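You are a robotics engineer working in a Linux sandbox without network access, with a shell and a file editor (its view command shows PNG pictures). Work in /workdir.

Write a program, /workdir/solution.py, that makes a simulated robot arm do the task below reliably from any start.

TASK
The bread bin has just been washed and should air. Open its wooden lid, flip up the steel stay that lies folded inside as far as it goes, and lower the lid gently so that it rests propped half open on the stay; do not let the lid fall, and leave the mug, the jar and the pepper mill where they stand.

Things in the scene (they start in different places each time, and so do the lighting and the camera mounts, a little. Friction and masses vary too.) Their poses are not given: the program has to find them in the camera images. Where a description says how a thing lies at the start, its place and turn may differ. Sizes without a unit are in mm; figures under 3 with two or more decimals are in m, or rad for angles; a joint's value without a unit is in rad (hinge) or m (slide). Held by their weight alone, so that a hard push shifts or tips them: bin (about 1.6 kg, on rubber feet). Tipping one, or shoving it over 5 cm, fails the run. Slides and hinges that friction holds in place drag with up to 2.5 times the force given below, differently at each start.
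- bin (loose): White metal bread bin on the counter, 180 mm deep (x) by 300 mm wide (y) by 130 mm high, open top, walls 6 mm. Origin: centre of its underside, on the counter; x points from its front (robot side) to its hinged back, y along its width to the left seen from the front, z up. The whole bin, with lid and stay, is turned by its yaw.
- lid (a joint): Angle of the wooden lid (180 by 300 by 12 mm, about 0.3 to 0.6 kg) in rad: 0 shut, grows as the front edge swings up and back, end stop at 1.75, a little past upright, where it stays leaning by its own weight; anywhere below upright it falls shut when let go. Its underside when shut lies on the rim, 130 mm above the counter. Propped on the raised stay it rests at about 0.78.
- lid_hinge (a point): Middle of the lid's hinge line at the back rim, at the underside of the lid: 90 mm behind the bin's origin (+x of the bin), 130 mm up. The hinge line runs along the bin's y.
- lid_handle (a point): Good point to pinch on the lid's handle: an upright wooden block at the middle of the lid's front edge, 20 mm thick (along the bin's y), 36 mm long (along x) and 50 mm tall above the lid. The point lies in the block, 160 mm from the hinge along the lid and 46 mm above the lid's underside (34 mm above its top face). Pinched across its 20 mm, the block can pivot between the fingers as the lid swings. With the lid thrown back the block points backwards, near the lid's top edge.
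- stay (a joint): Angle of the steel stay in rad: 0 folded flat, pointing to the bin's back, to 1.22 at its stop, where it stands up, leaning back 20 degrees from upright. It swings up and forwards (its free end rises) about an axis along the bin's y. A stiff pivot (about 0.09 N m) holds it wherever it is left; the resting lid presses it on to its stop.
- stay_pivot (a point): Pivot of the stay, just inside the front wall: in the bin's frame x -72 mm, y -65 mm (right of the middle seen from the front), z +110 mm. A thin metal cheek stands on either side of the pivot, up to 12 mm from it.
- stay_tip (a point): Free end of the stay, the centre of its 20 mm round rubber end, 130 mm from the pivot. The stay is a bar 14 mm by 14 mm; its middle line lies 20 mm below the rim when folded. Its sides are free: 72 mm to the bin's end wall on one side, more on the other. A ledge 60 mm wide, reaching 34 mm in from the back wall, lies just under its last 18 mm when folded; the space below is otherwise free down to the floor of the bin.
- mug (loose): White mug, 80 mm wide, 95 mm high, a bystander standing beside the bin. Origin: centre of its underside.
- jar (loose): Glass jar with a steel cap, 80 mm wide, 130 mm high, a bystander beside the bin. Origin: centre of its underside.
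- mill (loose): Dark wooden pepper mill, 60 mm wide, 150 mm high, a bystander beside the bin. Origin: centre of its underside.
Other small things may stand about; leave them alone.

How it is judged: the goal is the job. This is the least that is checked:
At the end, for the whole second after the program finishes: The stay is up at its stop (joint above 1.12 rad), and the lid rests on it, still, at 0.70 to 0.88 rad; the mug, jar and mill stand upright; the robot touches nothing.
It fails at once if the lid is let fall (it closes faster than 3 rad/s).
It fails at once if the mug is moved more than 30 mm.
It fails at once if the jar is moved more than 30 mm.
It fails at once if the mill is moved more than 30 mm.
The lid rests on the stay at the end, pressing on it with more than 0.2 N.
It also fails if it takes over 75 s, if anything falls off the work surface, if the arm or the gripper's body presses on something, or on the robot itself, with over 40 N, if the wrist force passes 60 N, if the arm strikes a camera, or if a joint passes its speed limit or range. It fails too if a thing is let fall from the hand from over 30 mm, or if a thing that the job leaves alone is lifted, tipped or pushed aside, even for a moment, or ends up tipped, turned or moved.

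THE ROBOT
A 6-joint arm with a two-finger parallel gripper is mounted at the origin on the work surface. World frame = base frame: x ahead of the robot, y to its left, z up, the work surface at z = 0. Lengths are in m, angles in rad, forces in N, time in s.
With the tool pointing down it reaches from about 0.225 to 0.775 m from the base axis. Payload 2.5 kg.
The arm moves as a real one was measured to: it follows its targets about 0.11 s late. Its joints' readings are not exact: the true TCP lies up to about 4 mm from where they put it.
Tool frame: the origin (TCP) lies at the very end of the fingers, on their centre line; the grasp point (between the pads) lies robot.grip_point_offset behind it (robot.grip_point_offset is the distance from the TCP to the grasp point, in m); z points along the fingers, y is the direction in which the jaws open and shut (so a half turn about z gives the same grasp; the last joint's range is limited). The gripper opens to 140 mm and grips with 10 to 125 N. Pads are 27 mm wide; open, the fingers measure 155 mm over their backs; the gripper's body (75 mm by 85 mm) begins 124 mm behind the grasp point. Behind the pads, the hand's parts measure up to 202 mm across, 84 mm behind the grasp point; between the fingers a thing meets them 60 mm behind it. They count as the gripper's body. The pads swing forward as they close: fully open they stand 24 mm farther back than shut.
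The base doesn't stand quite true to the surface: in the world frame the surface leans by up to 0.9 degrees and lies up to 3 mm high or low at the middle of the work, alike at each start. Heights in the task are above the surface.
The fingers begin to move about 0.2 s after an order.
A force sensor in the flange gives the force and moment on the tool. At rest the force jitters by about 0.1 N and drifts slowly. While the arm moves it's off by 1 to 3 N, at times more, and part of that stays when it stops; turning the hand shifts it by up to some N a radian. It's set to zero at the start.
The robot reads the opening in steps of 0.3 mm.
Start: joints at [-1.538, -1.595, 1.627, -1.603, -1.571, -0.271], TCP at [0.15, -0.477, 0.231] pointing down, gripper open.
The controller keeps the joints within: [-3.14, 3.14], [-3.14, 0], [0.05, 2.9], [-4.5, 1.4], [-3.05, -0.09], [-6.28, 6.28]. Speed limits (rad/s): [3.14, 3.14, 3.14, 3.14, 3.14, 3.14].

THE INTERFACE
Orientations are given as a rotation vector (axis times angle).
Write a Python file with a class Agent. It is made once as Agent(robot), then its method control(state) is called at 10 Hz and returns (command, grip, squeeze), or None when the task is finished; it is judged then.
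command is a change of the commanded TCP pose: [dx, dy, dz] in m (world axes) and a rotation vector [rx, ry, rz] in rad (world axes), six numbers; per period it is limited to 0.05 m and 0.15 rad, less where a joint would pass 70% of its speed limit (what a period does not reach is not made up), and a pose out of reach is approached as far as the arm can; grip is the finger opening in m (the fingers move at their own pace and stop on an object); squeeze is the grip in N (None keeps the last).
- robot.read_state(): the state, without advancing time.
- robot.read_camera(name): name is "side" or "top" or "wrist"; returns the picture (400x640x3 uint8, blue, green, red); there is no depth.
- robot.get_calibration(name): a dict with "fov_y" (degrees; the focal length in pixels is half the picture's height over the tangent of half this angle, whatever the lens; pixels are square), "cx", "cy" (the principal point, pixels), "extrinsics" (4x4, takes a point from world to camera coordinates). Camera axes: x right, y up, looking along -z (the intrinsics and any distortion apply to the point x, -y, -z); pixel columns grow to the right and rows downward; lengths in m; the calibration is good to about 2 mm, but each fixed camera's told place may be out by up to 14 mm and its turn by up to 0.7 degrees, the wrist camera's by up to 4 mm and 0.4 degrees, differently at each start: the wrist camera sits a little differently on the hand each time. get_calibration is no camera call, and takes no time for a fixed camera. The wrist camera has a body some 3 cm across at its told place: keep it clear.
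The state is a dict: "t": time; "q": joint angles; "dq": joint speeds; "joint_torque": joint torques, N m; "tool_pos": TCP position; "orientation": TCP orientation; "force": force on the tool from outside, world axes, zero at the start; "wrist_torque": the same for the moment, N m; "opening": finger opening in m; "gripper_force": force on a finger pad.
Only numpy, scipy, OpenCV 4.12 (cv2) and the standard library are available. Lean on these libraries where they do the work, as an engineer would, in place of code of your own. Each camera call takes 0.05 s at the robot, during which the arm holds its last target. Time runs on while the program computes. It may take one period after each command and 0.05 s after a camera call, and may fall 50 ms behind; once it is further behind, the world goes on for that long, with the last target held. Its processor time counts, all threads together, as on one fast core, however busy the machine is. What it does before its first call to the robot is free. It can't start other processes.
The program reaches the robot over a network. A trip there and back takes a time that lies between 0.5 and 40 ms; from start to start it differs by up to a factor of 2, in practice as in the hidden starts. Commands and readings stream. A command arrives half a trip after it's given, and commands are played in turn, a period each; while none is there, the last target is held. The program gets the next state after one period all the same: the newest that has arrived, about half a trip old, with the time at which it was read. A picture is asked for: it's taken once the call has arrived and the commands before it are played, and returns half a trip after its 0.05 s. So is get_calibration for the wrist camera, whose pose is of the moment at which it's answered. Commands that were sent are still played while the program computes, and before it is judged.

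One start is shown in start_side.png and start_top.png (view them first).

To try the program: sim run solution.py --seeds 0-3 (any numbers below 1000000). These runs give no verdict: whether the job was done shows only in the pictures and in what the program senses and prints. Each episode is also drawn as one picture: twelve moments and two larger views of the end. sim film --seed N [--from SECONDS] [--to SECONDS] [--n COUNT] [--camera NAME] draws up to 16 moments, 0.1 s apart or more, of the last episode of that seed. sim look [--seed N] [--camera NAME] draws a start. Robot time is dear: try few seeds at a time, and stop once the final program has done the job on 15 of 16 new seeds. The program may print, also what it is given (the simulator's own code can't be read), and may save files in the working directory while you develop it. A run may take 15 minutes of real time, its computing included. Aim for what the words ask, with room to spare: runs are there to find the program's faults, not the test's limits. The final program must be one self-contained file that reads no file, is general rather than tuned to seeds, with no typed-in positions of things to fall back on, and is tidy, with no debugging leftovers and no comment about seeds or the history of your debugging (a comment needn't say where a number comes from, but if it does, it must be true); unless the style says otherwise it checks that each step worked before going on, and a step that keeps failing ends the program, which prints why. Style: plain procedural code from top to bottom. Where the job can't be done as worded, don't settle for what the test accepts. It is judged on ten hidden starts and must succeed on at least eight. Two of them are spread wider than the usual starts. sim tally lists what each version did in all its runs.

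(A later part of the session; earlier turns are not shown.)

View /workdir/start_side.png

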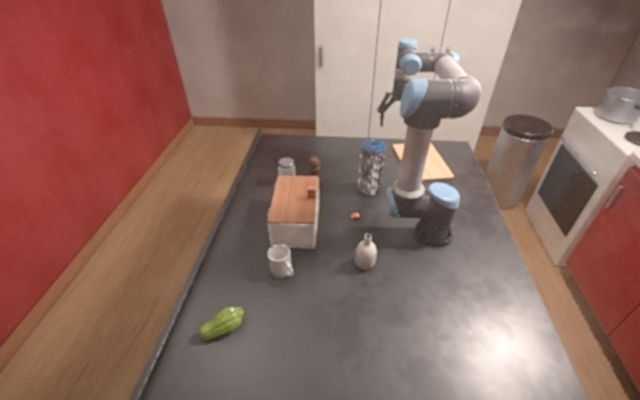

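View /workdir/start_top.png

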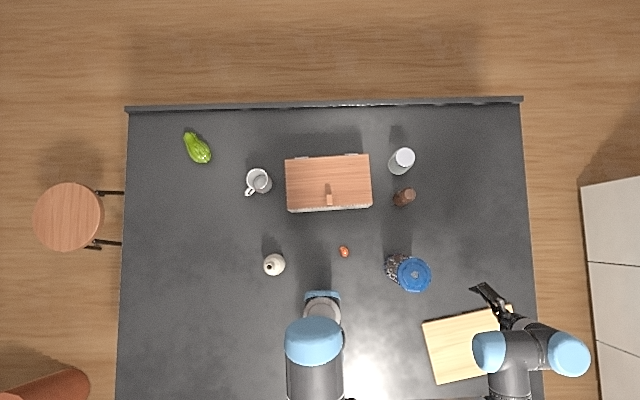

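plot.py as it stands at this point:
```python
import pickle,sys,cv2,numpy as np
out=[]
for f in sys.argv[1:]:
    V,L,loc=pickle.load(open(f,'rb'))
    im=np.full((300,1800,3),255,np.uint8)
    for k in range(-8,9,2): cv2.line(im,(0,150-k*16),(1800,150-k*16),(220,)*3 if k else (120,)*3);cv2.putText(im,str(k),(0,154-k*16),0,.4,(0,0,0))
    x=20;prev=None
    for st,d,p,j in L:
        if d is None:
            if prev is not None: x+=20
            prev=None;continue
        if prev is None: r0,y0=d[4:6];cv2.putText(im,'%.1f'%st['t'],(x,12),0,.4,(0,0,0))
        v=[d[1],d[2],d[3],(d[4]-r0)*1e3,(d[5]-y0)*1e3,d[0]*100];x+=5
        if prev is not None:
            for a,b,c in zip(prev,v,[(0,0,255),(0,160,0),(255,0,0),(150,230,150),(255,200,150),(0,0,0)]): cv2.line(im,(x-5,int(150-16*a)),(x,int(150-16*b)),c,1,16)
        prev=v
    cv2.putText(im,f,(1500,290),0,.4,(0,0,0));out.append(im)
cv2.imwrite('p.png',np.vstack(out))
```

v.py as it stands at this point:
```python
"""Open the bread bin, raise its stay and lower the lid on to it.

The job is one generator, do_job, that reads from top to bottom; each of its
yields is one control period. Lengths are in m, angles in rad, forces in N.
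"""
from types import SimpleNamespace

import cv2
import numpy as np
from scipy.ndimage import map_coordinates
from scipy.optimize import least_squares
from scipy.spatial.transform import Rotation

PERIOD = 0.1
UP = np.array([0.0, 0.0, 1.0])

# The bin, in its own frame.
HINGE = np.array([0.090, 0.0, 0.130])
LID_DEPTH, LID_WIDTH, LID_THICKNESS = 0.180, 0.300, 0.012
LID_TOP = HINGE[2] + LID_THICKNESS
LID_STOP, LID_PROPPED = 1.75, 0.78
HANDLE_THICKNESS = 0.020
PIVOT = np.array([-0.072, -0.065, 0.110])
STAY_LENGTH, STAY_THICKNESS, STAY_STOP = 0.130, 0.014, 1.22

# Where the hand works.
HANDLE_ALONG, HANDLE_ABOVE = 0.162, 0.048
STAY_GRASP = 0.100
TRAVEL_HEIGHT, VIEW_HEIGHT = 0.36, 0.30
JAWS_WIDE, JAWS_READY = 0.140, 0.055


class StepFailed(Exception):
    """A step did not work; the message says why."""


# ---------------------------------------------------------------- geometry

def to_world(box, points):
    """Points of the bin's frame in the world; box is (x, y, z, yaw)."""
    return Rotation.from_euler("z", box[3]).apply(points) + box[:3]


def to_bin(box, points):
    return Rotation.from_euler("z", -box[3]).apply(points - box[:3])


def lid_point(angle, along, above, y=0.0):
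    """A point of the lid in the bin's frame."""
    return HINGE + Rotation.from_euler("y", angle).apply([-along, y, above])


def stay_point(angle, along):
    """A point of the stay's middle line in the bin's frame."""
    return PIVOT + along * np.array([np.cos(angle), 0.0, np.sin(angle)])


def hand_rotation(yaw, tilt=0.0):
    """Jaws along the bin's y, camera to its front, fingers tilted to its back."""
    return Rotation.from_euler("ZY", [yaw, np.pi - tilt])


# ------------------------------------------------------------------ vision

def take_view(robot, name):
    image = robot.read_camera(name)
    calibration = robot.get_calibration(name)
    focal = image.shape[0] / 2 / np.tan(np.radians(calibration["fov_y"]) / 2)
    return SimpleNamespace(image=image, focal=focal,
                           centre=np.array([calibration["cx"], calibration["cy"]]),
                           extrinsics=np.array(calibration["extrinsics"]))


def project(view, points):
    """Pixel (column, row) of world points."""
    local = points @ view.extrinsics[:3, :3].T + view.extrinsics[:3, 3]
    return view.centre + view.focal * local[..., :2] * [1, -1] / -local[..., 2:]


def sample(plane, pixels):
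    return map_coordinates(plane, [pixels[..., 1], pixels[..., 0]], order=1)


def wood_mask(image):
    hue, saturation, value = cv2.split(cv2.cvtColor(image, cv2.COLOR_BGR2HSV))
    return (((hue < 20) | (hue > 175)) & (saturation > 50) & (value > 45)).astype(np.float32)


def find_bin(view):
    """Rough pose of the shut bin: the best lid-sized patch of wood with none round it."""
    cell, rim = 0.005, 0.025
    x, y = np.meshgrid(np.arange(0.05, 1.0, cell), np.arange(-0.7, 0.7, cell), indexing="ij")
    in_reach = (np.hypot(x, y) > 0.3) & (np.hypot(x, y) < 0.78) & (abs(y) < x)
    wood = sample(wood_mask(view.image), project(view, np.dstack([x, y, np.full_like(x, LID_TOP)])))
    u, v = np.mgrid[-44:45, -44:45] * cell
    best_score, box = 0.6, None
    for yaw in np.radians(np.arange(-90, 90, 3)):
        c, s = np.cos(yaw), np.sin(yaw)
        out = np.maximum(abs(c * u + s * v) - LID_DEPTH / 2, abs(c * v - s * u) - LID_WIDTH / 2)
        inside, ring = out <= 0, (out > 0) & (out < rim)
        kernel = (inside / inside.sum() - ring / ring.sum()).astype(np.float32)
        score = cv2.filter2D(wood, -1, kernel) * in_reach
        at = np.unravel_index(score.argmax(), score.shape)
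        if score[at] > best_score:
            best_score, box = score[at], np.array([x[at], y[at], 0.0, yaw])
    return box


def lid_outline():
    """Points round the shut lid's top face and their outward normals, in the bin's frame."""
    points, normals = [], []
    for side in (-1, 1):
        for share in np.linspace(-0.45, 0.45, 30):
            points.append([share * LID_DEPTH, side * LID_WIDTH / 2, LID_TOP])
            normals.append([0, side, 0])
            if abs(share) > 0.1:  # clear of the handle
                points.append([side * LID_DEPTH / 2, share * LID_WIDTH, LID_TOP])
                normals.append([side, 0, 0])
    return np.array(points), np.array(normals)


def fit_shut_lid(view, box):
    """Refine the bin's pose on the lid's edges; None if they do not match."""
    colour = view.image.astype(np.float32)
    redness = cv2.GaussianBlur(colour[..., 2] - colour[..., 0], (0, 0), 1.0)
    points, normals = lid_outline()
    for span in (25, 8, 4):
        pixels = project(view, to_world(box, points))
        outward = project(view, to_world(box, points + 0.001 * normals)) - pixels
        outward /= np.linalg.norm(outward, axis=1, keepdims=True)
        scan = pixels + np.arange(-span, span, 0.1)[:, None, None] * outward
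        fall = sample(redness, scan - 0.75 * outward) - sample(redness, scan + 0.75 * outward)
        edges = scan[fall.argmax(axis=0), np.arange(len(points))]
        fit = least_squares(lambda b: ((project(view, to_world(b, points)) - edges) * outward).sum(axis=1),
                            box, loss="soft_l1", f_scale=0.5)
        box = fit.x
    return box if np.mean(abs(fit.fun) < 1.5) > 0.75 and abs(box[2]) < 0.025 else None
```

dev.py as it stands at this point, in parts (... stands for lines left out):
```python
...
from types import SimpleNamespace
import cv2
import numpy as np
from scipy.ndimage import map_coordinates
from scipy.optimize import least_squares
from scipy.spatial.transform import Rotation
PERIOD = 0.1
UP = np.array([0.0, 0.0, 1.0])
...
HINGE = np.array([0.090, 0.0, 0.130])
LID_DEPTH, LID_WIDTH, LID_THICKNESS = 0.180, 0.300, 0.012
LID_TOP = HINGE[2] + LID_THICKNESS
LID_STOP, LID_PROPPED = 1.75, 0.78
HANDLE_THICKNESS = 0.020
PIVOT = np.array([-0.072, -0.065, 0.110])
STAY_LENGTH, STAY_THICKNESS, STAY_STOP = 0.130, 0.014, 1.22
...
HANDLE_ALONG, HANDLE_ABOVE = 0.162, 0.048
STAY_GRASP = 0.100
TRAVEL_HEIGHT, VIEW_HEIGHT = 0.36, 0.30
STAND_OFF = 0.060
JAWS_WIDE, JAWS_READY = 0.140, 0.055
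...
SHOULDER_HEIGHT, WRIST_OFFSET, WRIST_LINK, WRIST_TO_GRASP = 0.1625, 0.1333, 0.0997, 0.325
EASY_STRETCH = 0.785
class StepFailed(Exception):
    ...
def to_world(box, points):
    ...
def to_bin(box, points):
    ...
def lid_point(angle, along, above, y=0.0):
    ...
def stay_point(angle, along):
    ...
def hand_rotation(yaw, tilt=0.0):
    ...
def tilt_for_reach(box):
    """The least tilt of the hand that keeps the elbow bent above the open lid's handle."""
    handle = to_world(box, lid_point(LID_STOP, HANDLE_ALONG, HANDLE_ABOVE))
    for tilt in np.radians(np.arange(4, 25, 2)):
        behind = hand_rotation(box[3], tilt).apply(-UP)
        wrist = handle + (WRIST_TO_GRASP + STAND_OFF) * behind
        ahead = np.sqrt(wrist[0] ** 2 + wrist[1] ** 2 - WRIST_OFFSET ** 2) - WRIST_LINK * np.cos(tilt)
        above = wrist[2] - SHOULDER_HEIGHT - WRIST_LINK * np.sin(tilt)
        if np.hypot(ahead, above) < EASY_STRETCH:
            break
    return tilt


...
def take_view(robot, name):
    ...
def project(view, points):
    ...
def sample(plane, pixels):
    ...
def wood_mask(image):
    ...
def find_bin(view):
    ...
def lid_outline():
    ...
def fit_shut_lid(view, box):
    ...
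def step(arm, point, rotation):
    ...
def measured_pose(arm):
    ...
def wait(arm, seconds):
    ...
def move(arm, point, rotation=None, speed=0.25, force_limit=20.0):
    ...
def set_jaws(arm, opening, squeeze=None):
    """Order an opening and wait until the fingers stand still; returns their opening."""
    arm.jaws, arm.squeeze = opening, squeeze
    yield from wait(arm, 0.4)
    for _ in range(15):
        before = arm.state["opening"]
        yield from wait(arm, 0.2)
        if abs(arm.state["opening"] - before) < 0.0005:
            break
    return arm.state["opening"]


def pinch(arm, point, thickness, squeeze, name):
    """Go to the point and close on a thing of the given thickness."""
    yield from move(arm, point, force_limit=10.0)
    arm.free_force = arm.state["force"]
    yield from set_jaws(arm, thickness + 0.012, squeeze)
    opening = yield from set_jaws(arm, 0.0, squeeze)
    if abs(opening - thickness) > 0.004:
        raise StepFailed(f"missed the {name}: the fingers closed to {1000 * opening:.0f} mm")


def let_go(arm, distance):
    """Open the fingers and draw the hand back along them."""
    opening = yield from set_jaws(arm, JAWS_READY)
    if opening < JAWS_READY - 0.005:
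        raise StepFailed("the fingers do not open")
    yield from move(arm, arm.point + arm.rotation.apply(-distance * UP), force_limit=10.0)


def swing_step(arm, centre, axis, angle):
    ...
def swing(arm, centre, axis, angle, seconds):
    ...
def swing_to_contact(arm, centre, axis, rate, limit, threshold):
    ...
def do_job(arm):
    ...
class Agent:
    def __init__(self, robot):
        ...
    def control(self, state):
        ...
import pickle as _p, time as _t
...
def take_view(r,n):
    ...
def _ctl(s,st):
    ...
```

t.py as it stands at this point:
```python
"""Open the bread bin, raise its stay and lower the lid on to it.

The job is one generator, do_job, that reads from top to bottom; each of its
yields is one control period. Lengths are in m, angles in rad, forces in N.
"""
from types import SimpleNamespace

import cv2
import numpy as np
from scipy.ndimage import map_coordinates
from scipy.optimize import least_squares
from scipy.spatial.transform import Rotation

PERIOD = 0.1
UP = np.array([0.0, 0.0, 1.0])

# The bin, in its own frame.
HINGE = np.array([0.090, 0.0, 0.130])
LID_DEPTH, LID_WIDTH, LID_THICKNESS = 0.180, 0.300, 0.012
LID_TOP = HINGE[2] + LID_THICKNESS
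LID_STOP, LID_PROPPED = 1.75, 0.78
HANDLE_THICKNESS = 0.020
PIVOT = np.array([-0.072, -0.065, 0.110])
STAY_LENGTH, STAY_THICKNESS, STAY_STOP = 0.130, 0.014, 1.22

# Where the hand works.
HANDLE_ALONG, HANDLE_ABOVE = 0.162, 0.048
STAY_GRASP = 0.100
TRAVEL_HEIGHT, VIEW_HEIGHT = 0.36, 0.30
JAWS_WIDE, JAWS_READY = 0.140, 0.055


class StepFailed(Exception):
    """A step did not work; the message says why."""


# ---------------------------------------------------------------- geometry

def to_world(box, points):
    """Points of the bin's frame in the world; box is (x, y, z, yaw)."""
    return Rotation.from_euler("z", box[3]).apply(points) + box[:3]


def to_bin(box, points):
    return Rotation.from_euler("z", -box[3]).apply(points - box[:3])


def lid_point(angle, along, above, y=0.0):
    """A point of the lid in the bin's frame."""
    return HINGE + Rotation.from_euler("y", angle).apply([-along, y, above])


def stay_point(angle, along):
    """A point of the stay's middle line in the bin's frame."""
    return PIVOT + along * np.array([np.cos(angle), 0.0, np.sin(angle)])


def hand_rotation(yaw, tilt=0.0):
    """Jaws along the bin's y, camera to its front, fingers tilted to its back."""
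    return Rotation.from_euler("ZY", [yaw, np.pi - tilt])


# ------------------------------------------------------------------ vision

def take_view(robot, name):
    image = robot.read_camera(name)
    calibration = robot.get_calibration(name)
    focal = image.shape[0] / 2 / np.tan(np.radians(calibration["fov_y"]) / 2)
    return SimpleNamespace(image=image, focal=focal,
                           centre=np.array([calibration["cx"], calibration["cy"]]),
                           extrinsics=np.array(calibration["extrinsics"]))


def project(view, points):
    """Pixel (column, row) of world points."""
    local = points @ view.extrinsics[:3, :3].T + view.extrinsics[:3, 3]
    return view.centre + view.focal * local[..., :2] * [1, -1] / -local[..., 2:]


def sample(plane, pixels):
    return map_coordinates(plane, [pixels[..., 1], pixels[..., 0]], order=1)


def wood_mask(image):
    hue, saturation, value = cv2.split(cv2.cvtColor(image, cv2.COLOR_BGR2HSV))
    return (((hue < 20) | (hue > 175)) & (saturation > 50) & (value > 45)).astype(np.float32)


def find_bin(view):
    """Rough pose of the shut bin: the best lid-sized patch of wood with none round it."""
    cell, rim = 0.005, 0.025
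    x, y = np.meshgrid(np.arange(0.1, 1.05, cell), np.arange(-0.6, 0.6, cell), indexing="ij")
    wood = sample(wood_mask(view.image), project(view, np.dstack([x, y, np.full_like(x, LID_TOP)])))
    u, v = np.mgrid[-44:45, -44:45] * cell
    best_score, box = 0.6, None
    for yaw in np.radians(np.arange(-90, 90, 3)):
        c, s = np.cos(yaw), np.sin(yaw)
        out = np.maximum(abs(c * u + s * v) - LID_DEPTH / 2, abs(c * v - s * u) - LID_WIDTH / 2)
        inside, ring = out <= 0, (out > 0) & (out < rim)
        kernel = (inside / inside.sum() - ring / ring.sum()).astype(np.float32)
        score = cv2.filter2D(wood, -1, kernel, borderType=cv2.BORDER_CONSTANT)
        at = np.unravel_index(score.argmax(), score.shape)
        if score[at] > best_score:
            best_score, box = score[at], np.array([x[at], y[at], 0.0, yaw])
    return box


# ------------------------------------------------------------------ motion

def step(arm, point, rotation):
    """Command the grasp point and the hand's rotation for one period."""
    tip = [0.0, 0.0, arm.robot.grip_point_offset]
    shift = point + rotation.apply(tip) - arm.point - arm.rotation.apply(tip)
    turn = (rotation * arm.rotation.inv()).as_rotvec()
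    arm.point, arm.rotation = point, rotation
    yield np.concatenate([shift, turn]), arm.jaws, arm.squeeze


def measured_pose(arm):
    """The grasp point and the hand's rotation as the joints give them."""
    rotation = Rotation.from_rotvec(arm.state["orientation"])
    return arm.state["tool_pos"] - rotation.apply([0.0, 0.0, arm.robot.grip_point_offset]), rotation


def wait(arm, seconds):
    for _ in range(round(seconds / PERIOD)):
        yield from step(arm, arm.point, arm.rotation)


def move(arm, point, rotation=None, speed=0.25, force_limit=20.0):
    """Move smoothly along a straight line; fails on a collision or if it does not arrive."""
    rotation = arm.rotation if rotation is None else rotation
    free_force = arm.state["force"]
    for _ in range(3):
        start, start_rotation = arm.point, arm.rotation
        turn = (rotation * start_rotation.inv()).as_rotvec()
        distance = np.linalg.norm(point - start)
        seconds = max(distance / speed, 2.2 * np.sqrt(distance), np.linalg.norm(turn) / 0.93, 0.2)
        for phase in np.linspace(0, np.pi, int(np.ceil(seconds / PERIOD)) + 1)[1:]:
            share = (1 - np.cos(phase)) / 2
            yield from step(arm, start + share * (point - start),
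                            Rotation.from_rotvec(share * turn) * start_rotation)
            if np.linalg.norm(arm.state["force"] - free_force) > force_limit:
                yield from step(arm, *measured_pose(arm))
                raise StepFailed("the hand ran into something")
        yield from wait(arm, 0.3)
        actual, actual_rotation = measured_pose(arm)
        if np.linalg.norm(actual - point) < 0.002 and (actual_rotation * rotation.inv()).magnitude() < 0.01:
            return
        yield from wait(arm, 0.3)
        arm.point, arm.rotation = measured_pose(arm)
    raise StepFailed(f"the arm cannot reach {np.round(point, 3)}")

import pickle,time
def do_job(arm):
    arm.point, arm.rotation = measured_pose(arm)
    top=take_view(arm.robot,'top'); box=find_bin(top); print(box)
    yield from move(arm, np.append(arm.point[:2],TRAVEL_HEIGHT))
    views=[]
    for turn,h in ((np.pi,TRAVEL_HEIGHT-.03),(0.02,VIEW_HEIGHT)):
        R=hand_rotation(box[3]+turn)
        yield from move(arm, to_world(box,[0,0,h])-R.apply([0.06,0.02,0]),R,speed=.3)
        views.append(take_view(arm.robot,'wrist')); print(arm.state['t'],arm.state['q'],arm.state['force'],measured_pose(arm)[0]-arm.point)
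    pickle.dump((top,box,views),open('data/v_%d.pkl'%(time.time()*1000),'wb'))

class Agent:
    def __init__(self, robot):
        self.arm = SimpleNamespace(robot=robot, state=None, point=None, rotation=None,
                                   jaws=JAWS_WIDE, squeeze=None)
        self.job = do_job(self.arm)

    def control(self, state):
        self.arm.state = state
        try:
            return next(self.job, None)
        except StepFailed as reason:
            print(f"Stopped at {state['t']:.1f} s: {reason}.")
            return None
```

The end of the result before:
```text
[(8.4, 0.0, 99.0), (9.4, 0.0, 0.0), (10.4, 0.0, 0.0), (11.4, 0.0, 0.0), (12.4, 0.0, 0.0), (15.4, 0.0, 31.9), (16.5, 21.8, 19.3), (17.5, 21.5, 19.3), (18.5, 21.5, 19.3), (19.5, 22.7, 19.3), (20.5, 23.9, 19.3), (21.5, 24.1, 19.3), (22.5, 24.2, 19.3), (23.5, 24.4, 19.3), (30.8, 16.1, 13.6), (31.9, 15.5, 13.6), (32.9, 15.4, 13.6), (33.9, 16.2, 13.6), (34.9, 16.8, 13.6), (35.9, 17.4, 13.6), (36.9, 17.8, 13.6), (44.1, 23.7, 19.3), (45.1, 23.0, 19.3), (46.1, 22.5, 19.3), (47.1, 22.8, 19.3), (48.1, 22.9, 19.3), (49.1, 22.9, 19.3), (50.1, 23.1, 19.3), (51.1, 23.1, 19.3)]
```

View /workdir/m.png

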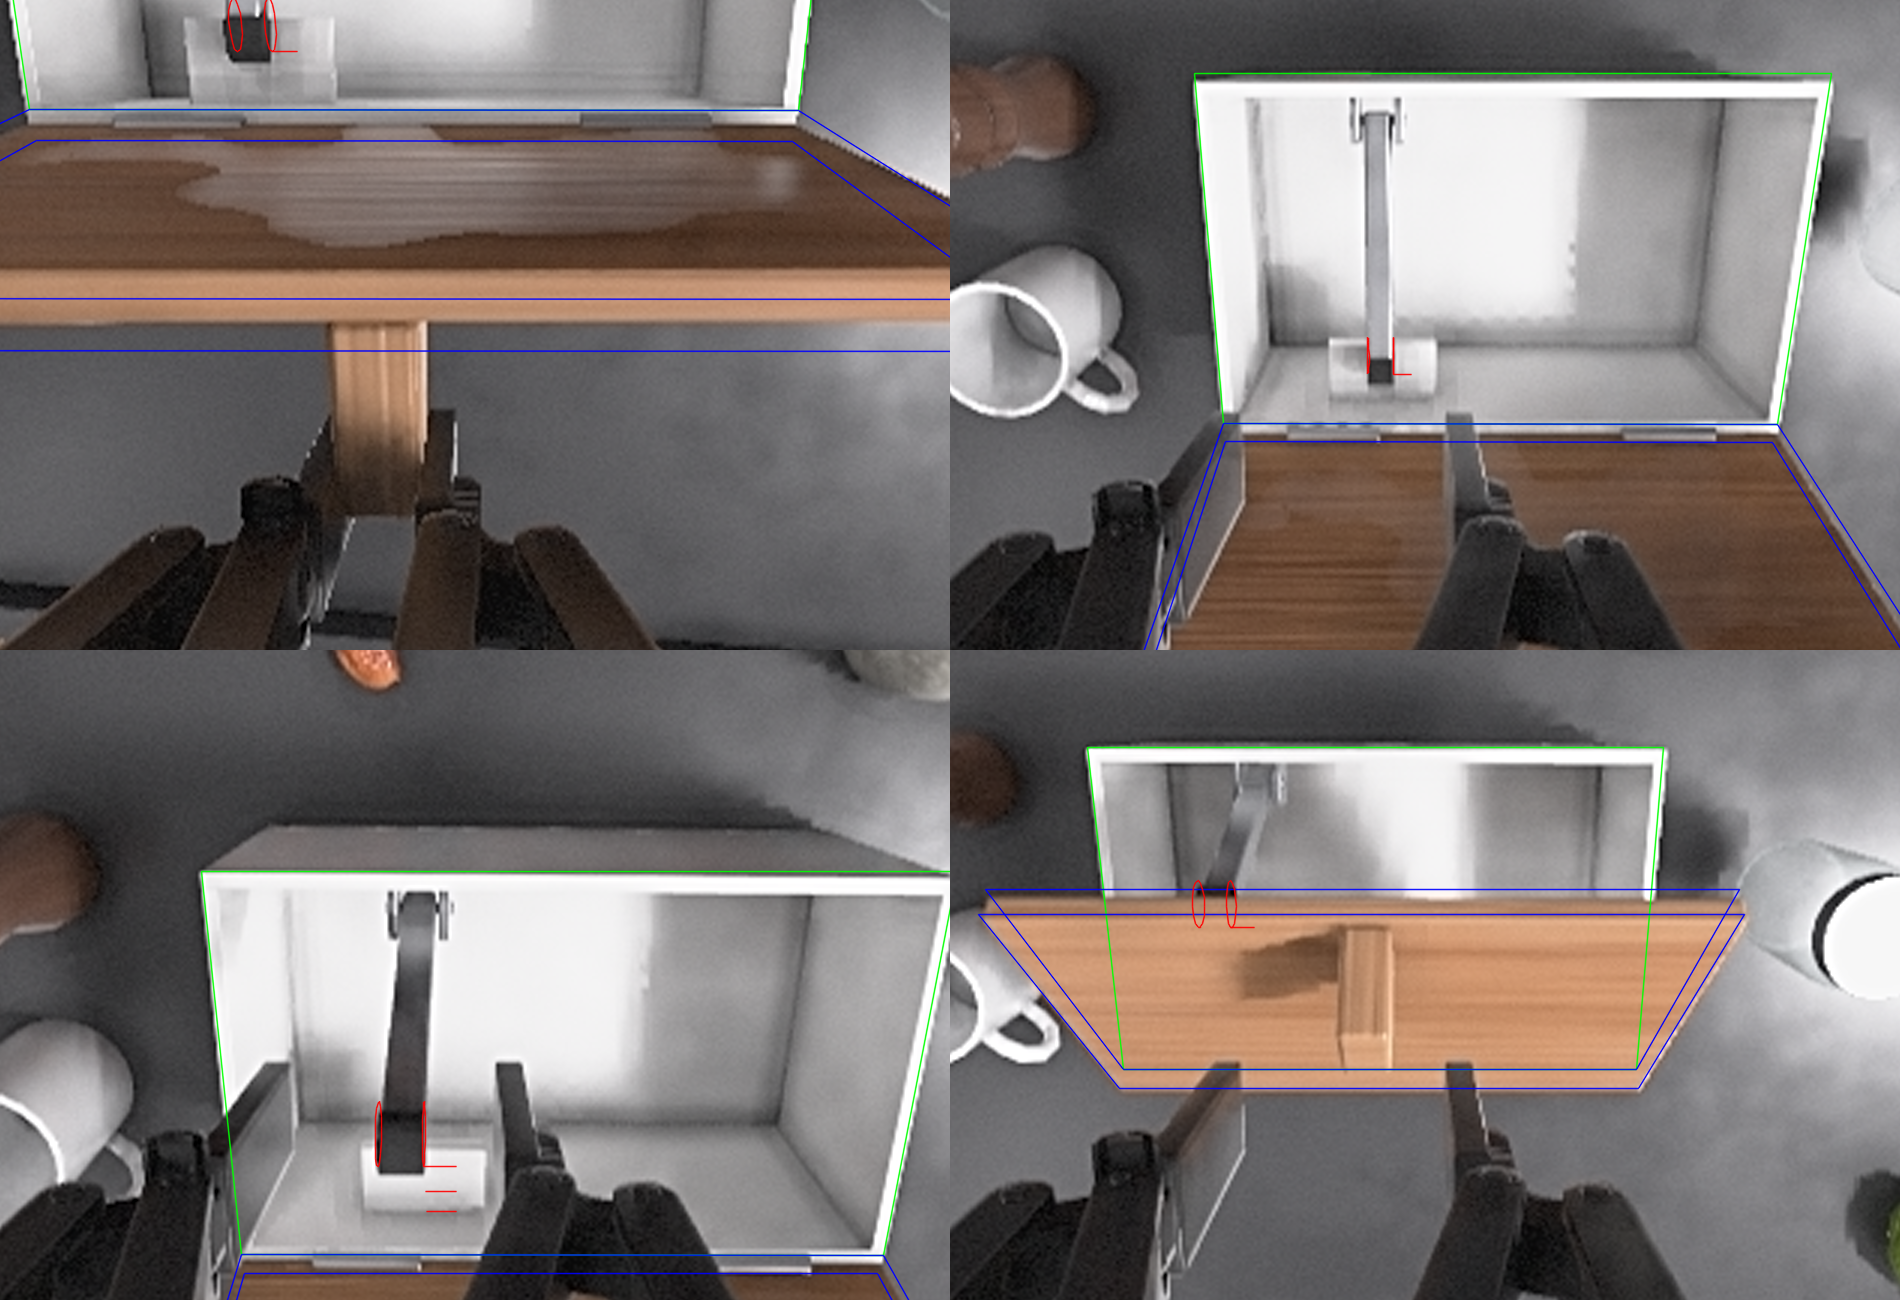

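```bash
cd /workdir; cat > solution.py <<'E'
"""Open the bread bin, raise its stay and lower the lid on to it.

The job is the generator do_job near the end; each yield is one control period.
Lengths are in m, angles in rad, forces in N. A "box" is a pose of the bin:
(x, y, z, yaw).
"""
from types import SimpleNamespace

import cv2
import numpy as np
from scipy.ndimage import map_coordinates
from scipy.optimize import least_squares
from scipy.spatial.transform import Rotation

PERIOD = 0.1
TRIES = 3
UP = np.array([0.0, 0.0, 1.0])

# The bin, in its own frame.
HINGE = np.array([0.090, 0.0, 0.130])
LID_DEPTH, LID_WIDTH, LID_THICKNESS = 0.180, 0.300, 0.012
LID_TOP = HINGE[2] + LID_THICKNESS
LID_STOP, LID_PROPPED = 1.75, 0.78
HANDLE_THICKNESS = 0.020
PIVOT = np.array([-0.072, -0.065, 0.110])
STAY_LENGTH, STAY_THICKNESS, STAY_END_RADIUS = 0.130, 0.014, 0.010
STAY_STOP = 1.22

# The arm and the hand.
SHOULDER_HEIGHT, WRIST_OFFSET, WRIST_LINK, WRIST_TO_GRASP = 0.1625, 0.1333, 0.0997, 0.325
EASY_STRETCH = 0.785  # shoulder to wrist, with the elbow still bent
PAD_WIDTH = 0.027
JAWS_WIDE, JAWS_READY = 0.140, 0.055
PAD_SETBACK = 0.0025  # of the fingertips from the TCP, at JAWS_READY

# Where and how the hand works. The pads creep along the handle as it pivots
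# between them, so it is taken near its root to open and near its end to lower.
HANDLE_ALONG, HANDLE_ROOT, HANDLE_END = 0.162, 0.041, 0.050
STAY_GRASP = 0.100
HANDLE_SQUEEZE, STAY_SQUEEZE = 25.0, 10.0
FORWARD_TILT = 0.38
STAND_OFF = 0.070
TRAVEL_HEIGHT = 0.37
OVER_STAY = np.array([0.0, PIVOT[1], TRAVEL_HEIGHT])


class StepFailed(Exception):
    """A step did not work; the message says why."""


# ---------------------------------------------------------------- geometry

def to_world(box, points):
    return Rotation.from_euler("z", box[3]).apply(points) + box[:3]


def hinge_axis(box):
    """The lid opens about this axis, and the stay rises about its opposite."""
    return np.array([-np.sin(box[3]), np.cos(box[3]), 0.0])


def lid_point(angle, along, above, y=0.0):
    """The point so far from the hinge and above the lid's underside, in the bin's frame."""
    c, s = np.cos(angle), np.sin(angle)
    return HINGE + [above * s - along * c, y, above * c + along * s]


def stay_point(angle, along):
    """A point of the stay's middle line, in the bin's frame."""
    return PIVOT + along * np.array([np.cos(angle), 0.0, np.sin(angle)])


def hand_rotation(yaw, tilt=0.0):
    """Jaws along the bin's y, camera to its front, fingers tilted to its back."""
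    return Rotation.from_euler("ZY", [yaw, np.pi - tilt])


def open_lid_tilt(box):
    """The least tilt of the hand that keeps the elbow bent above the open lid's handle."""
    handle = to_world(box, lid_point(LID_STOP, HANDLE_ALONG, HANDLE_END))
    for tilt in np.radians(np.arange(-10, 25, 2)):
        wrist = handle - (WRIST_TO_GRASP + STAND_OFF) * hand_rotation(box[3], tilt).apply(UP)
        ahead = np.sqrt(wrist[:2] @ wrist[:2] - WRIST_OFFSET ** 2) - WRIST_LINK * np.cos(tilt)
        above = wrist[2] - SHOULDER_HEIGHT - WRIST_LINK * np.sin(tilt)
        if np.hypot(ahead, above) < EASY_STRETCH:
            break
    return tilt


# ------------------------------------------------------------------ vision

def take_view(robot, name):
    image = robot.read_camera(name)
    calibration = robot.get_calibration(name)
    focal = image.shape[0] / 2 / np.tan(np.radians(calibration["fov_y"]) / 2)
    return SimpleNamespace(image=image, focal=focal,
                           centre=np.array([calibration["cx"], calibration["cy"]]),
                           extrinsics=np.array(calibration["extrinsics"]))


def project(view, points):
    """Pixel (column, row) of world points."""
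    local = points @ view.extrinsics[:3, :3].T + view.extrinsics[:3, 3]
    return view.centre + view.focal * local[..., :2] * [1, -1] / -local[..., 2:]


def sample(plane, pixels):
    return map_coordinates(plane, [pixels[..., 1], pixels[..., 0]], order=1, mode="nearest")


def redness(image):
    """High on wood, near zero on the counter, the bin and the hand."""
    return cv2.GaussianBlur(image[..., 2].astype(np.float32) - image[..., 0], (0, 0), 1.0)


def find_bin(view):
    """Rough box of the shut bin: the best lid-sized patch of wood with none round it, or None."""
    hue = cv2.cvtColor(view.image, cv2.COLOR_BGR2HSV)[..., 0]
    mask = (((hue < 20) | (hue > 175)) & (redness(view.image) > 38)).astype(np.float32)
    cell, margin = 0.005, 0.025
    x, y = np.mgrid[0.05:1.0:cell, -0.7:0.7:cell]
    ahead_in_reach = (np.hypot(x, y) > 0.3) & (np.hypot(x, y) < 0.78) & (abs(y) < x)
    wood = sample(mask, project(view, np.dstack([x, y, np.full_like(x, LID_TOP)])))
    u, v = np.mgrid[-44:45, -44:45] * cell
    best_score, box = 0.5, None
    for yaw in np.radians(np.arange(-90, 90, 3)):
        c, s = np.cos(yaw), np.sin(yaw)
        out = np.maximum(abs(c * u + s * v) - LID_DEPTH / 2, abs(c * v - s * u) - LID_WIDTH / 2)
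        inside, ring = out <= 0, (out > 0) & (out < margin)
        kernel = (inside / inside.sum() - ring / ring.sum()).astype(np.float32)
        score = cv2.filter2D(wood, -1, kernel) * ahead_in_reach
        at = np.unravel_index(score.argmax(), score.shape)
        if score[at] > best_score:
            best_score, box = score[at], np.array([x[at], y[at], 0.0, yaw])
    return box


def fit_shut_lid(view, box):
    """Refine the box on the edges of the shut lid; None if they do not match."""
    points, normals = [], []
    for side in (-1, 1):
        for share in np.linspace(-0.45, 0.45, 30):
            points.append([share * LID_DEPTH, side * LID_WIDTH / 2, LID_TOP])
            normals.append([0, side, 0])
            if abs(share) > 0.1:  # clear of the handle
                points.append([side * LID_DEPTH / 2, share * LID_WIDTH, LID_TOP])
                normals.append([side, 0, 0])
    points, normals = np.array(points), np.array(normals)
    red = redness(view.image)
    for span in (25, 8, 4):
        pixels = project(view, to_world(box, points))
        outward = project(view, to_world(box, points + 0.001 * normals)) - pixels
        outward /= np.linalg.norm(outward, axis=1, keepdims=True)
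        scan = pixels + np.arange(-span, span, 0.1)[:, None, None] * outward
        fall = sample(red, scan - 0.75 * outward) - sample(red, scan + 0.75 * outward)
        edges = scan[fall.argmax(axis=0), np.arange(len(points))]
        fit = least_squares(
            lambda pose: ((project(view, to_world(pose, points)) - edges) * outward).sum(axis=1),
            box, loss="soft_l1", f_scale=0.5)
        box = fit.x
    return box if np.mean(abs(fit.fun) < 1.5) > 0.75 and abs(box[2]) < 0.025 else None


def lid_angle(view, box):
    """The lid's angle: the one whose outline best follows the wood's border in the picture."""
    red = redness(view.image)
    angles = np.arange(0.0, LID_STOP + 0.15, 0.005)
    shares = np.linspace(0.02, 0.98, 25)[:, None, None]
    scores = []
    for angle in angles:
        corners = [lid_point(angle, along, above, y) for along in (0, LID_DEPTH)
                   for above in (0, LID_THICKNESS) for y in (-LID_WIDTH / 2, LID_WIDTH / 2)]
        hull = cv2.convexHull(project(view, to_world(box, corners)).astype(np.float32))[:, 0]
        sides = np.roll(hull, -1, axis=0) - hull
        lengths = np.linalg.norm(sides, axis=1)
        outward = 1.5 * sides[:, ::-1] * [1, -1] / lengths[:, None]
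        outline = hull + shares * sides
        fall = sample(red, outline - outward) - sample(red, outline + outward)
        scores.append(fall.mean(axis=0) @ lengths)
    return angles[np.argmax(scores)]


def stay_angle(view, box):
    """The stay's angle, from where its dark end gives way to the white bin behind it.

    Seen from above, this tells angles apart only once the stay is over half way up.
    """
    brightness = np.log(cv2.cvtColor(view.image, cv2.COLOR_BGR2GRAY) + 20.0)
    camera = np.linalg.inv(view.extrinsics)[:3, 3]
    angles = np.arange(0.0, STAY_STOP + 0.15, 0.005)
    ends = to_world(box, [stay_point(angle, STAY_LENGTH) for angle in angles])
    backward = np.cross(ends - camera, hinge_axis(box))
    backward /= np.linalg.norm(backward, axis=1, keepdims=True)
    scores = np.zeros(len(angles))
    for y in (-0.004, 0.0, 0.004):
        border = ends + STAY_END_RADIUS * backward + y * hinge_axis(box)
        for gap in (0.001, 0.003, 0.006):
            scores += sample(brightness, project(view, border + gap * backward))
            scores -= sample(brightness, project(view, border - gap * backward))
    return angles[scores.argmax()]


# ------------------------------------------------------------------ motion

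def step(arm, point, rotation):
    """Command the grasp point and the hand's rotation for one period."""
    tip = arm.robot.grip_point_offset * UP
    shift = point + rotation.apply(tip) - arm.point - arm.rotation.apply(tip)
    turn = (rotation * arm.rotation.inv()).as_rotvec()
    arm.point, arm.rotation = point, rotation
    yield np.concatenate([shift, turn]), arm.jaws, arm.squeeze


def measured_pose(arm):
    """The grasp point and the hand's rotation as the joints give them."""
    rotation = Rotation.from_rotvec(arm.state["orientation"])
    return arm.state["tool_pos"] - rotation.apply(arm.robot.grip_point_offset * UP), rotation


def wait(arm, seconds):
    for _ in range(round(seconds / PERIOD)):
        yield from step(arm, arm.point, arm.rotation)


def eased(seconds):
    """Shares from 0 to 1, a period apart, that start and end slowly."""
    return (1 - np.cos(np.linspace(0, np.pi, max(round(seconds / PERIOD), 2) + 1))) / 2


def move(arm, point, rotation, force_limit=20.0):
    """Move along a straight line; fails on a collision or if the hand does not arrive."""
    for _ in range(TRIES):
        start, start_rotation, start_force = arm.point, arm.rotation, arm.state["force"]
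        turn = (rotation * start_rotation.inv()).as_rotvec()
        distance, angle = np.linalg.norm(point - start), np.linalg.norm(turn)
        allowed = force_limit + 5.0 * angle  # turning the hand shifts the reading
        for share in eased(max(distance / 0.25, 2.4 * np.sqrt(distance), angle / 0.9))[1:]:
            yield from step(arm, start + share * (point - start),
                            Rotation.from_rotvec(share * turn) * start_rotation)
            if np.linalg.norm(arm.state["force"] - start_force) > allowed:
                yield from step(arm, *measured_pose(arm))
                raise StepFailed("the hand ran into something")
        yield from wait(arm, 0.3)
        actual, actual_rotation = measured_pose(arm)
        if (np.linalg.norm(actual - point) < 0.001
                and (actual_rotation * rotation.inv()).magnitude() < 0.005):
            return
        yield from wait(arm, 0.3)
        arm.point, arm.rotation = measured_pose(arm)
    raise StepFailed(f"the arm cannot reach {np.round(point, 3)}")


def approach(arm, point, rotation):
    """Come to the point along the fingers, with the jaws ready."""
    arm.jaws = JAWS_READY
    yield from move(arm, point - STAND_OFF * rotation.apply(UP), rotation)
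    yield from move(arm, point, rotation, force_limit=12.0)


def feel_height(arm, depth):
    """Sink until the fingertips touch; returns the height of what they touch."""
    readings = [arm.state["force"][2]] * 3
    for _ in range(round(depth / 0.0005)):
        yield from step(arm, arm.point - 0.0005 * UP, arm.rotation)
        readings.append(arm.state["force"][2])
        if readings[-1] > np.median(readings[-8:-1]) + 3.0:
            corners = [[side * PAD_WIDTH / 2, 0.0, -PAD_SETBACK] for side in (-1, 1)]
            height = arm.state["tool_pos"][2] + arm.rotation.apply(corners)[:, 2].min()
            yield from step(arm, arm.point + 0.003 * UP, arm.rotation)
            return height
    raise StepFailed("the fingers did not find the lid where it was seen")


def set_jaws(arm, opening):
    """Order an opening and wait until the fingers stand still; returns their opening."""
    arm.jaws = opening
    yield from wait(arm, 0.4)
    for _ in range(15):
        before = arm.state["opening"]
        yield from wait(arm, 0.2)
        if abs(arm.state["opening"] - before) < 0.0005:
            break
    return arm.state["opening"]


def pinch(arm, name, thickness, squeeze):
    """Close on a thing and check its thickness."""
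    arm.free_force, arm.squeeze = arm.state["force"], squeeze
    for _ in range(TRIES):
        opening = yield from set_jaws(arm, 0.0)
        if abs(opening - thickness) < 0.004:
            return
        yield from set_jaws(arm, JAWS_READY)
    raise StepFailed(f"missed the {name}: the fingers closed to {1000 * opening:.0f} mm")


def let_go(arm):
    """Open the fingers and draw the hand back along them."""
    opening = yield from set_jaws(arm, JAWS_READY)
    if opening < JAWS_READY - 0.005:
        raise StepFailed("the fingers do not open")
    yield from move(arm, arm.point - STAND_OFF * arm.rotation.apply(UP), arm.rotation,
                    force_limit=12.0)


def swing_step(arm, centre, axis, angle, rotation):
    """Carry the pinched thing round an axis for one period, giving way to forces across the arc.

    Returns the force with which it resists along the arc.
    """
    spoke = Rotation.from_rotvec(angle * axis).apply(arm.point - centre)
    tangent = np.cross(axis, spoke)
    tangent /= np.linalg.norm(tangent)
    force = arm.state["force"] - arm.free_force
    if arm.state["opening"] < STAY_THICKNESS / 2:
        raise StepFailed("the fingers lost their hold")
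    if np.linalg.norm(force) > 30.0:
        raise StepFailed("the swing is blocked")
    across = force - (force @ tangent) * tangent
    size = np.linalg.norm(across)
    give = np.clip(0.0001 * (size - 1.5), 0.0, 0.0006) * across / max(size, 1.0)
    yield from step(arm, centre + spoke + give, rotation)
    return (arm.free_force - arm.state["force"]) @ tangent


def swing(arm, centre, axis, angle, rotation):
    """Swing the pinched thing through an angle while the hand turns to the given rotation."""
    start_rotation = arm.rotation
    turn = (rotation * start_rotation.inv()).as_rotvec()
    shares = eased(3.8 * np.sqrt(abs(angle)))
    for before, share in zip(shares, shares[1:]):
        yield from swing_step(arm, centre, axis, (share - before) * angle,
                              Rotation.from_rotvec(share * turn) * start_rotation)


def swing_to_contact(arm, centre, axis, rate, limit):
    """Creep on round the axis until the resistance rises; returns whether it did."""
    resistance = []
    for count in range(round(limit / (rate * PERIOD))):
        resistance.append((yield from swing_step(arm, centre, axis, rate * PERIOD, arm.rotation)))
        if count > 3 and resistance[-1] > np.median(resistance[-20:-1]) + 2.5:
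            return True
    return False


def look(arm):
    """A wrist picture, once the arm has caught up with its commands."""
    yield from wait(arm, 0.2)
    return take_view(arm.robot, "wrist")


# --------------------------------------------------------------------- job

def locate_bin(arm):
    """Returns the box, and the box as the wrist camera sees it from the working side."""
    for _ in range(TRIES):
        rough = find_bin(take_view(arm.robot, "top"))
        if rough is not None:
            break
    else:
        raise StepFailed("no shut bread bin in the top picture")
    yield from move(arm, np.append(arm.point[:2], TRAVEL_HEIGHT), arm.rotation)

    # Two views half a turn apart: the camera's sideways mounting error cancels in their mean.
    fits = []
    for turn, height in ((np.pi, 0.33), (0.02, 0.30)):
        rotation = hand_rotation(rough[3] + turn)
        to_camera = rotation.apply([0.07, 0.02, 0.0])
        yield from move(arm, to_world(rough, height * UP) - to_camera, rotation)
        for _ in range(TRIES):
            fit = fit_shut_lid(take_view(arm.robot, "wrist"), rough)
            if fit is not None:
                break
        else:
            raise StepFailed("the lid's edges do not match in the wrist picture")
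        fits.append(fit)
    return np.mean(fits, axis=0), fits[-1]


def touch_lid(arm, box):
    """Straddle the handle and touch the lid; returns the box at the height felt."""
    handle = to_world(box, lid_point(0.0, HANDLE_ALONG, HANDLE_ROOT))
    yield from approach(arm, handle + 0.004 * UP, hand_rotation(box[3], FORWARD_TILT))
    height = yield from feel_height(arm, 0.025)
    return np.array([box[0], box[1], height - LID_TOP, box[3]])


def open_lid(arm, box, seen_box):
    hinge, axis = to_world(box, HINGE), hinge_axis(box)
    yield from move(arm, to_world(box, lid_point(0.0, HANDLE_ALONG, HANDLE_ROOT)), arm.rotation)
    yield from pinch(arm, "handle", HANDLE_THICKNESS, HANDLE_SQUEEZE)
    yield from swing(arm, hinge, axis, LID_STOP - 0.05, hand_rotation(box[3], open_lid_tilt(box)))
    for _ in range(TRIES):
        angle = lid_angle((yield from look(arm)), seen_box)
        if angle > LID_STOP - 0.03:
            break
        yield from swing(arm, hinge, axis, min(LID_STOP - 0.01 - angle, 0.15), arm.rotation)
    else:
        raise StepFailed(f"the lid opens only to {angle:.2f} rad")
    yield from let_go(arm)
    yield from move(arm, to_world(box, OVER_STAY), hand_rotation(box[3]))
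    angle = lid_angle((yield from look(arm)), seen_box)
    if abs(angle - LID_STOP) > 0.1:
        raise StepFailed(f"the lid does not lean on its end stop: seen at {angle:.2f} rad")
    print(f"Lid open, seen at {angle:.3f} rad.")


def raise_stay(arm, box, seen_box):
    pivot, axis = to_world(box, PIVOT), -hinge_axis(box)
    angle = 0.0
    for _ in range(TRIES):
        yield from approach(arm, to_world(box, stay_point(angle, STAY_GRASP)), hand_rotation(box[3]))
        yield from pinch(arm, "stay", STAY_THICKNESS, STAY_SQUEEZE)
        rise = max(STAY_STOP - 0.1 - angle, 0.0)
        yield from swing(arm, pivot, axis, rise, hand_rotation(box[3], rise / 3))
        yield from swing_to_contact(arm, pivot, axis, rate=0.07, limit=0.32)
        yield from let_go(arm)
        yield from move(arm, to_world(box, OVER_STAY), hand_rotation(box[3]))
        angle = stay_angle((yield from look(arm)), seen_box)
        if angle > STAY_STOP - 0.06:
            print(f"Stay up, seen at {angle:.3f} rad.")
            return
    raise StepFailed(f"the stay rises only to {angle:.2f} rad")


def lower_lid(arm, box, seen_box):
    hinge, axis = to_world(box, HINGE), -hinge_axis(box)
    handle = to_world(box, lid_point(LID_STOP, HANDLE_ALONG, HANDLE_END))
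    yield from approach(arm, handle, hand_rotation(box[3], open_lid_tilt(box)))
    yield from pinch(arm, "handle", HANDLE_THICKNESS, HANDLE_SQUEEZE)
    yield from swing(arm, hinge, axis, LID_STOP - LID_PROPPED - 0.06,
                     hand_rotation(box[3], FORWARD_TILT))
    for _ in range(TRIES):
        felt = yield from swing_to_contact(arm, hinge, axis, rate=0.04, limit=0.16)
        angle = lid_angle((yield from look(arm)), seen_box)
        if felt and angle < LID_PROPPED + 0.04:
            break
    else:
        raise StepFailed(f"the lid does not meet the stay: still held, at {angle:.2f} rad")
    yield from let_go(arm)
    yield from move(arm, arm.point + 0.05 * UP, hand_rotation(box[3]))
    angle = lid_angle((yield from look(arm)), seen_box)
    if abs(angle - LID_PROPPED) > 0.06:
        raise StepFailed(f"the lid is not propped on the stay: seen at {angle:.2f} rad")
    print(f"Done: the lid rests on the stay, seen at {angle:.3f} rad.")


def do_job(arm):
    arm.point, arm.rotation = measured_pose(arm)
    box, seen_box = yield from locate_bin(arm)
    box = yield from touch_lid(arm, box)
    yield from open_lid(arm, box, seen_box)
    yield from raise_stay(arm, box, seen_box)
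    yield from lower_lid(arm, box, seen_box)


class Agent:
    def __init__(self, robot):
        self.arm = SimpleNamespace(robot=robot, state=None, point=None, rotation=None,
                                   jaws=JAWS_WIDE, squeeze=None, free_force=None)
        self.job = do_job(self.arm)

    def control(self, state):
        self.arm.state = state
        try:
            return next(self.job, None)
        except StepFailed as reason:
            print(f"Stopped at {state['t']:.1f} s: {reason}.")
            return None
E
cat >> z_dev.py <<'E'
_ss=swing_step
def swing_step(arm,centre,axis,angle,rotation):
    sp=arm.point-centre;t=np.cross(axis,sp);r=np.linalg.norm(t);t/=r;f=arm.state['force']-arm.free_force
    arm.dbg=(angle,-f@t-4,f@np.cross(t,axis),f@axis,r,sp@axis)
    return (yield from _ss(arm,centre,axis,angle,rotation))
_la=lid_angle;_A=[]
def lid_angle(v,b):
    a=_la(v,b);arm,box=_A
    p=Rotation.from_euler('y',-a).apply(Rotation.from_euler('z',-box[3]).apply(arm.point-box[:3])-HINGE)
    if arm.jaws==0: print(' t %.1f lid %.3f grasp in lid'%(arm.state['t'],a),p)
    return a
_tl=touch_lid
def touch_lid(arm,box):
    b=yield from _tl(arm,box);_A[:]=arm,b;print(' box',b,'dz %.4f tilt %.0f'%(b[2]-box[2],np.degrees(open_lid_tilt(b))));return b
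_sc=swing_to_contact
def swing_to_contact(arm,*a,**k):
    t=arm.state['t'];r=yield from _sc(arm,*a,**k);print(' contact',r,'after %.3f'%((arm.state['t']-t)*k['rate']));return r
E
cat solution.py z_dev.py > dev.py; mkdir -p old; mv data/r_* old; sim run dev.py --seeds 4,10,16;python3 plot.py data/r_*
```

View /workdir/p.png

```text
seed 4: ran (51.26 s, 0.22 s of it while the program computed)
  peaks (forces smoothed over 0.04 s; joint_speed as a share of its limit): {'wrist_N': 9.11, 'joint_speed': 0.61}
  printed:
     box [ 0.6372  0.0401 -0.0033 -0.5339] dz 0.0053 tilt 10
     t 18.8 lid 1.590 grasp in lid [-0.1573  0.0007  0.0588]
     t 20.6 lid 1.735 grasp in lid [-0.1585  0.0006  0.0602]
    Lid open, seen at 1.750 rad.
     contact False after 0.322
    Stay up, seen at 1.365 rad.
     contact True after 0.088
     t 47.2 lid 0.700 grasp in lid [-0.1676  0.0023  0.0614]
    Stopped at 49.8 s: the lid is not propped on the stay: seen at 0.67 rad.
    data/r_1799188655312.pkl
seed 10: ran (50.79 s, 0.22 s of it while the program computed)
  peaks (forces smoothed over 0.04 s; joint_speed as a share of its limit): {'wrist_N': 8.61, 'joint_speed': 0.6}
  printed:
     box [ 0.6124 -0.1356 -0.0009  0.0653] dz 0.0054 tilt 10
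     t 18.0 lid 1.585 grasp in lid [-0.1555  0.0006  0.059 ]
     t 19.8 lid 1.730 grasp in lid [-0.1565  0.0004  0.0603]
    Lid open, seen at 1.745 rad.
     contact False after 0.322
    Stay up, seen at 1.355 rad.
     contact True after 0.096
     t 46.7 lid 0.695 grasp in lid [-0.1692  0.0016  0.0614]
    Stopped at 49.3 s: the lid is not propped on the stay: seen at 0.65 rad.
    data/r_1799188655997.pkl
seed 16: ran (57.76 s, 0.17 s of it while the program computed)
  peaks (forces smoothed over 0.04 s; joint_speed as a share of its limit): {'wrist_N': 9.55, 'joint_speed': 0.46}
  printed:
     box [ 0.4857 -0.0704 -0.0006  0.1358] dz 0.0018 tilt -6
     t 18.5 lid 1.600 grasp in lid [-0.1553  0.001   0.0563]
     t 20.2 lid 1.730 grasp in lid [-0.1555  0.001   0.0582]
    Lid open, seen at 1.760 rad.
     contact False after 0.322
     contact False after 0.322
    Stay up, seen at 1.310 rad.
    Stopped at 56.4 s: missed the handle: the fingers closed to 0 mm.
    data/r_1799188659218.pkl
seed 4 drawn, picture: /workdir/pics/film_10_4.png
seed 10 drawn, picture: /workdir/pics/film_10_10.png
seed 16 drawn, picture: /workdir/pics/film_10_16.png
3 run
```

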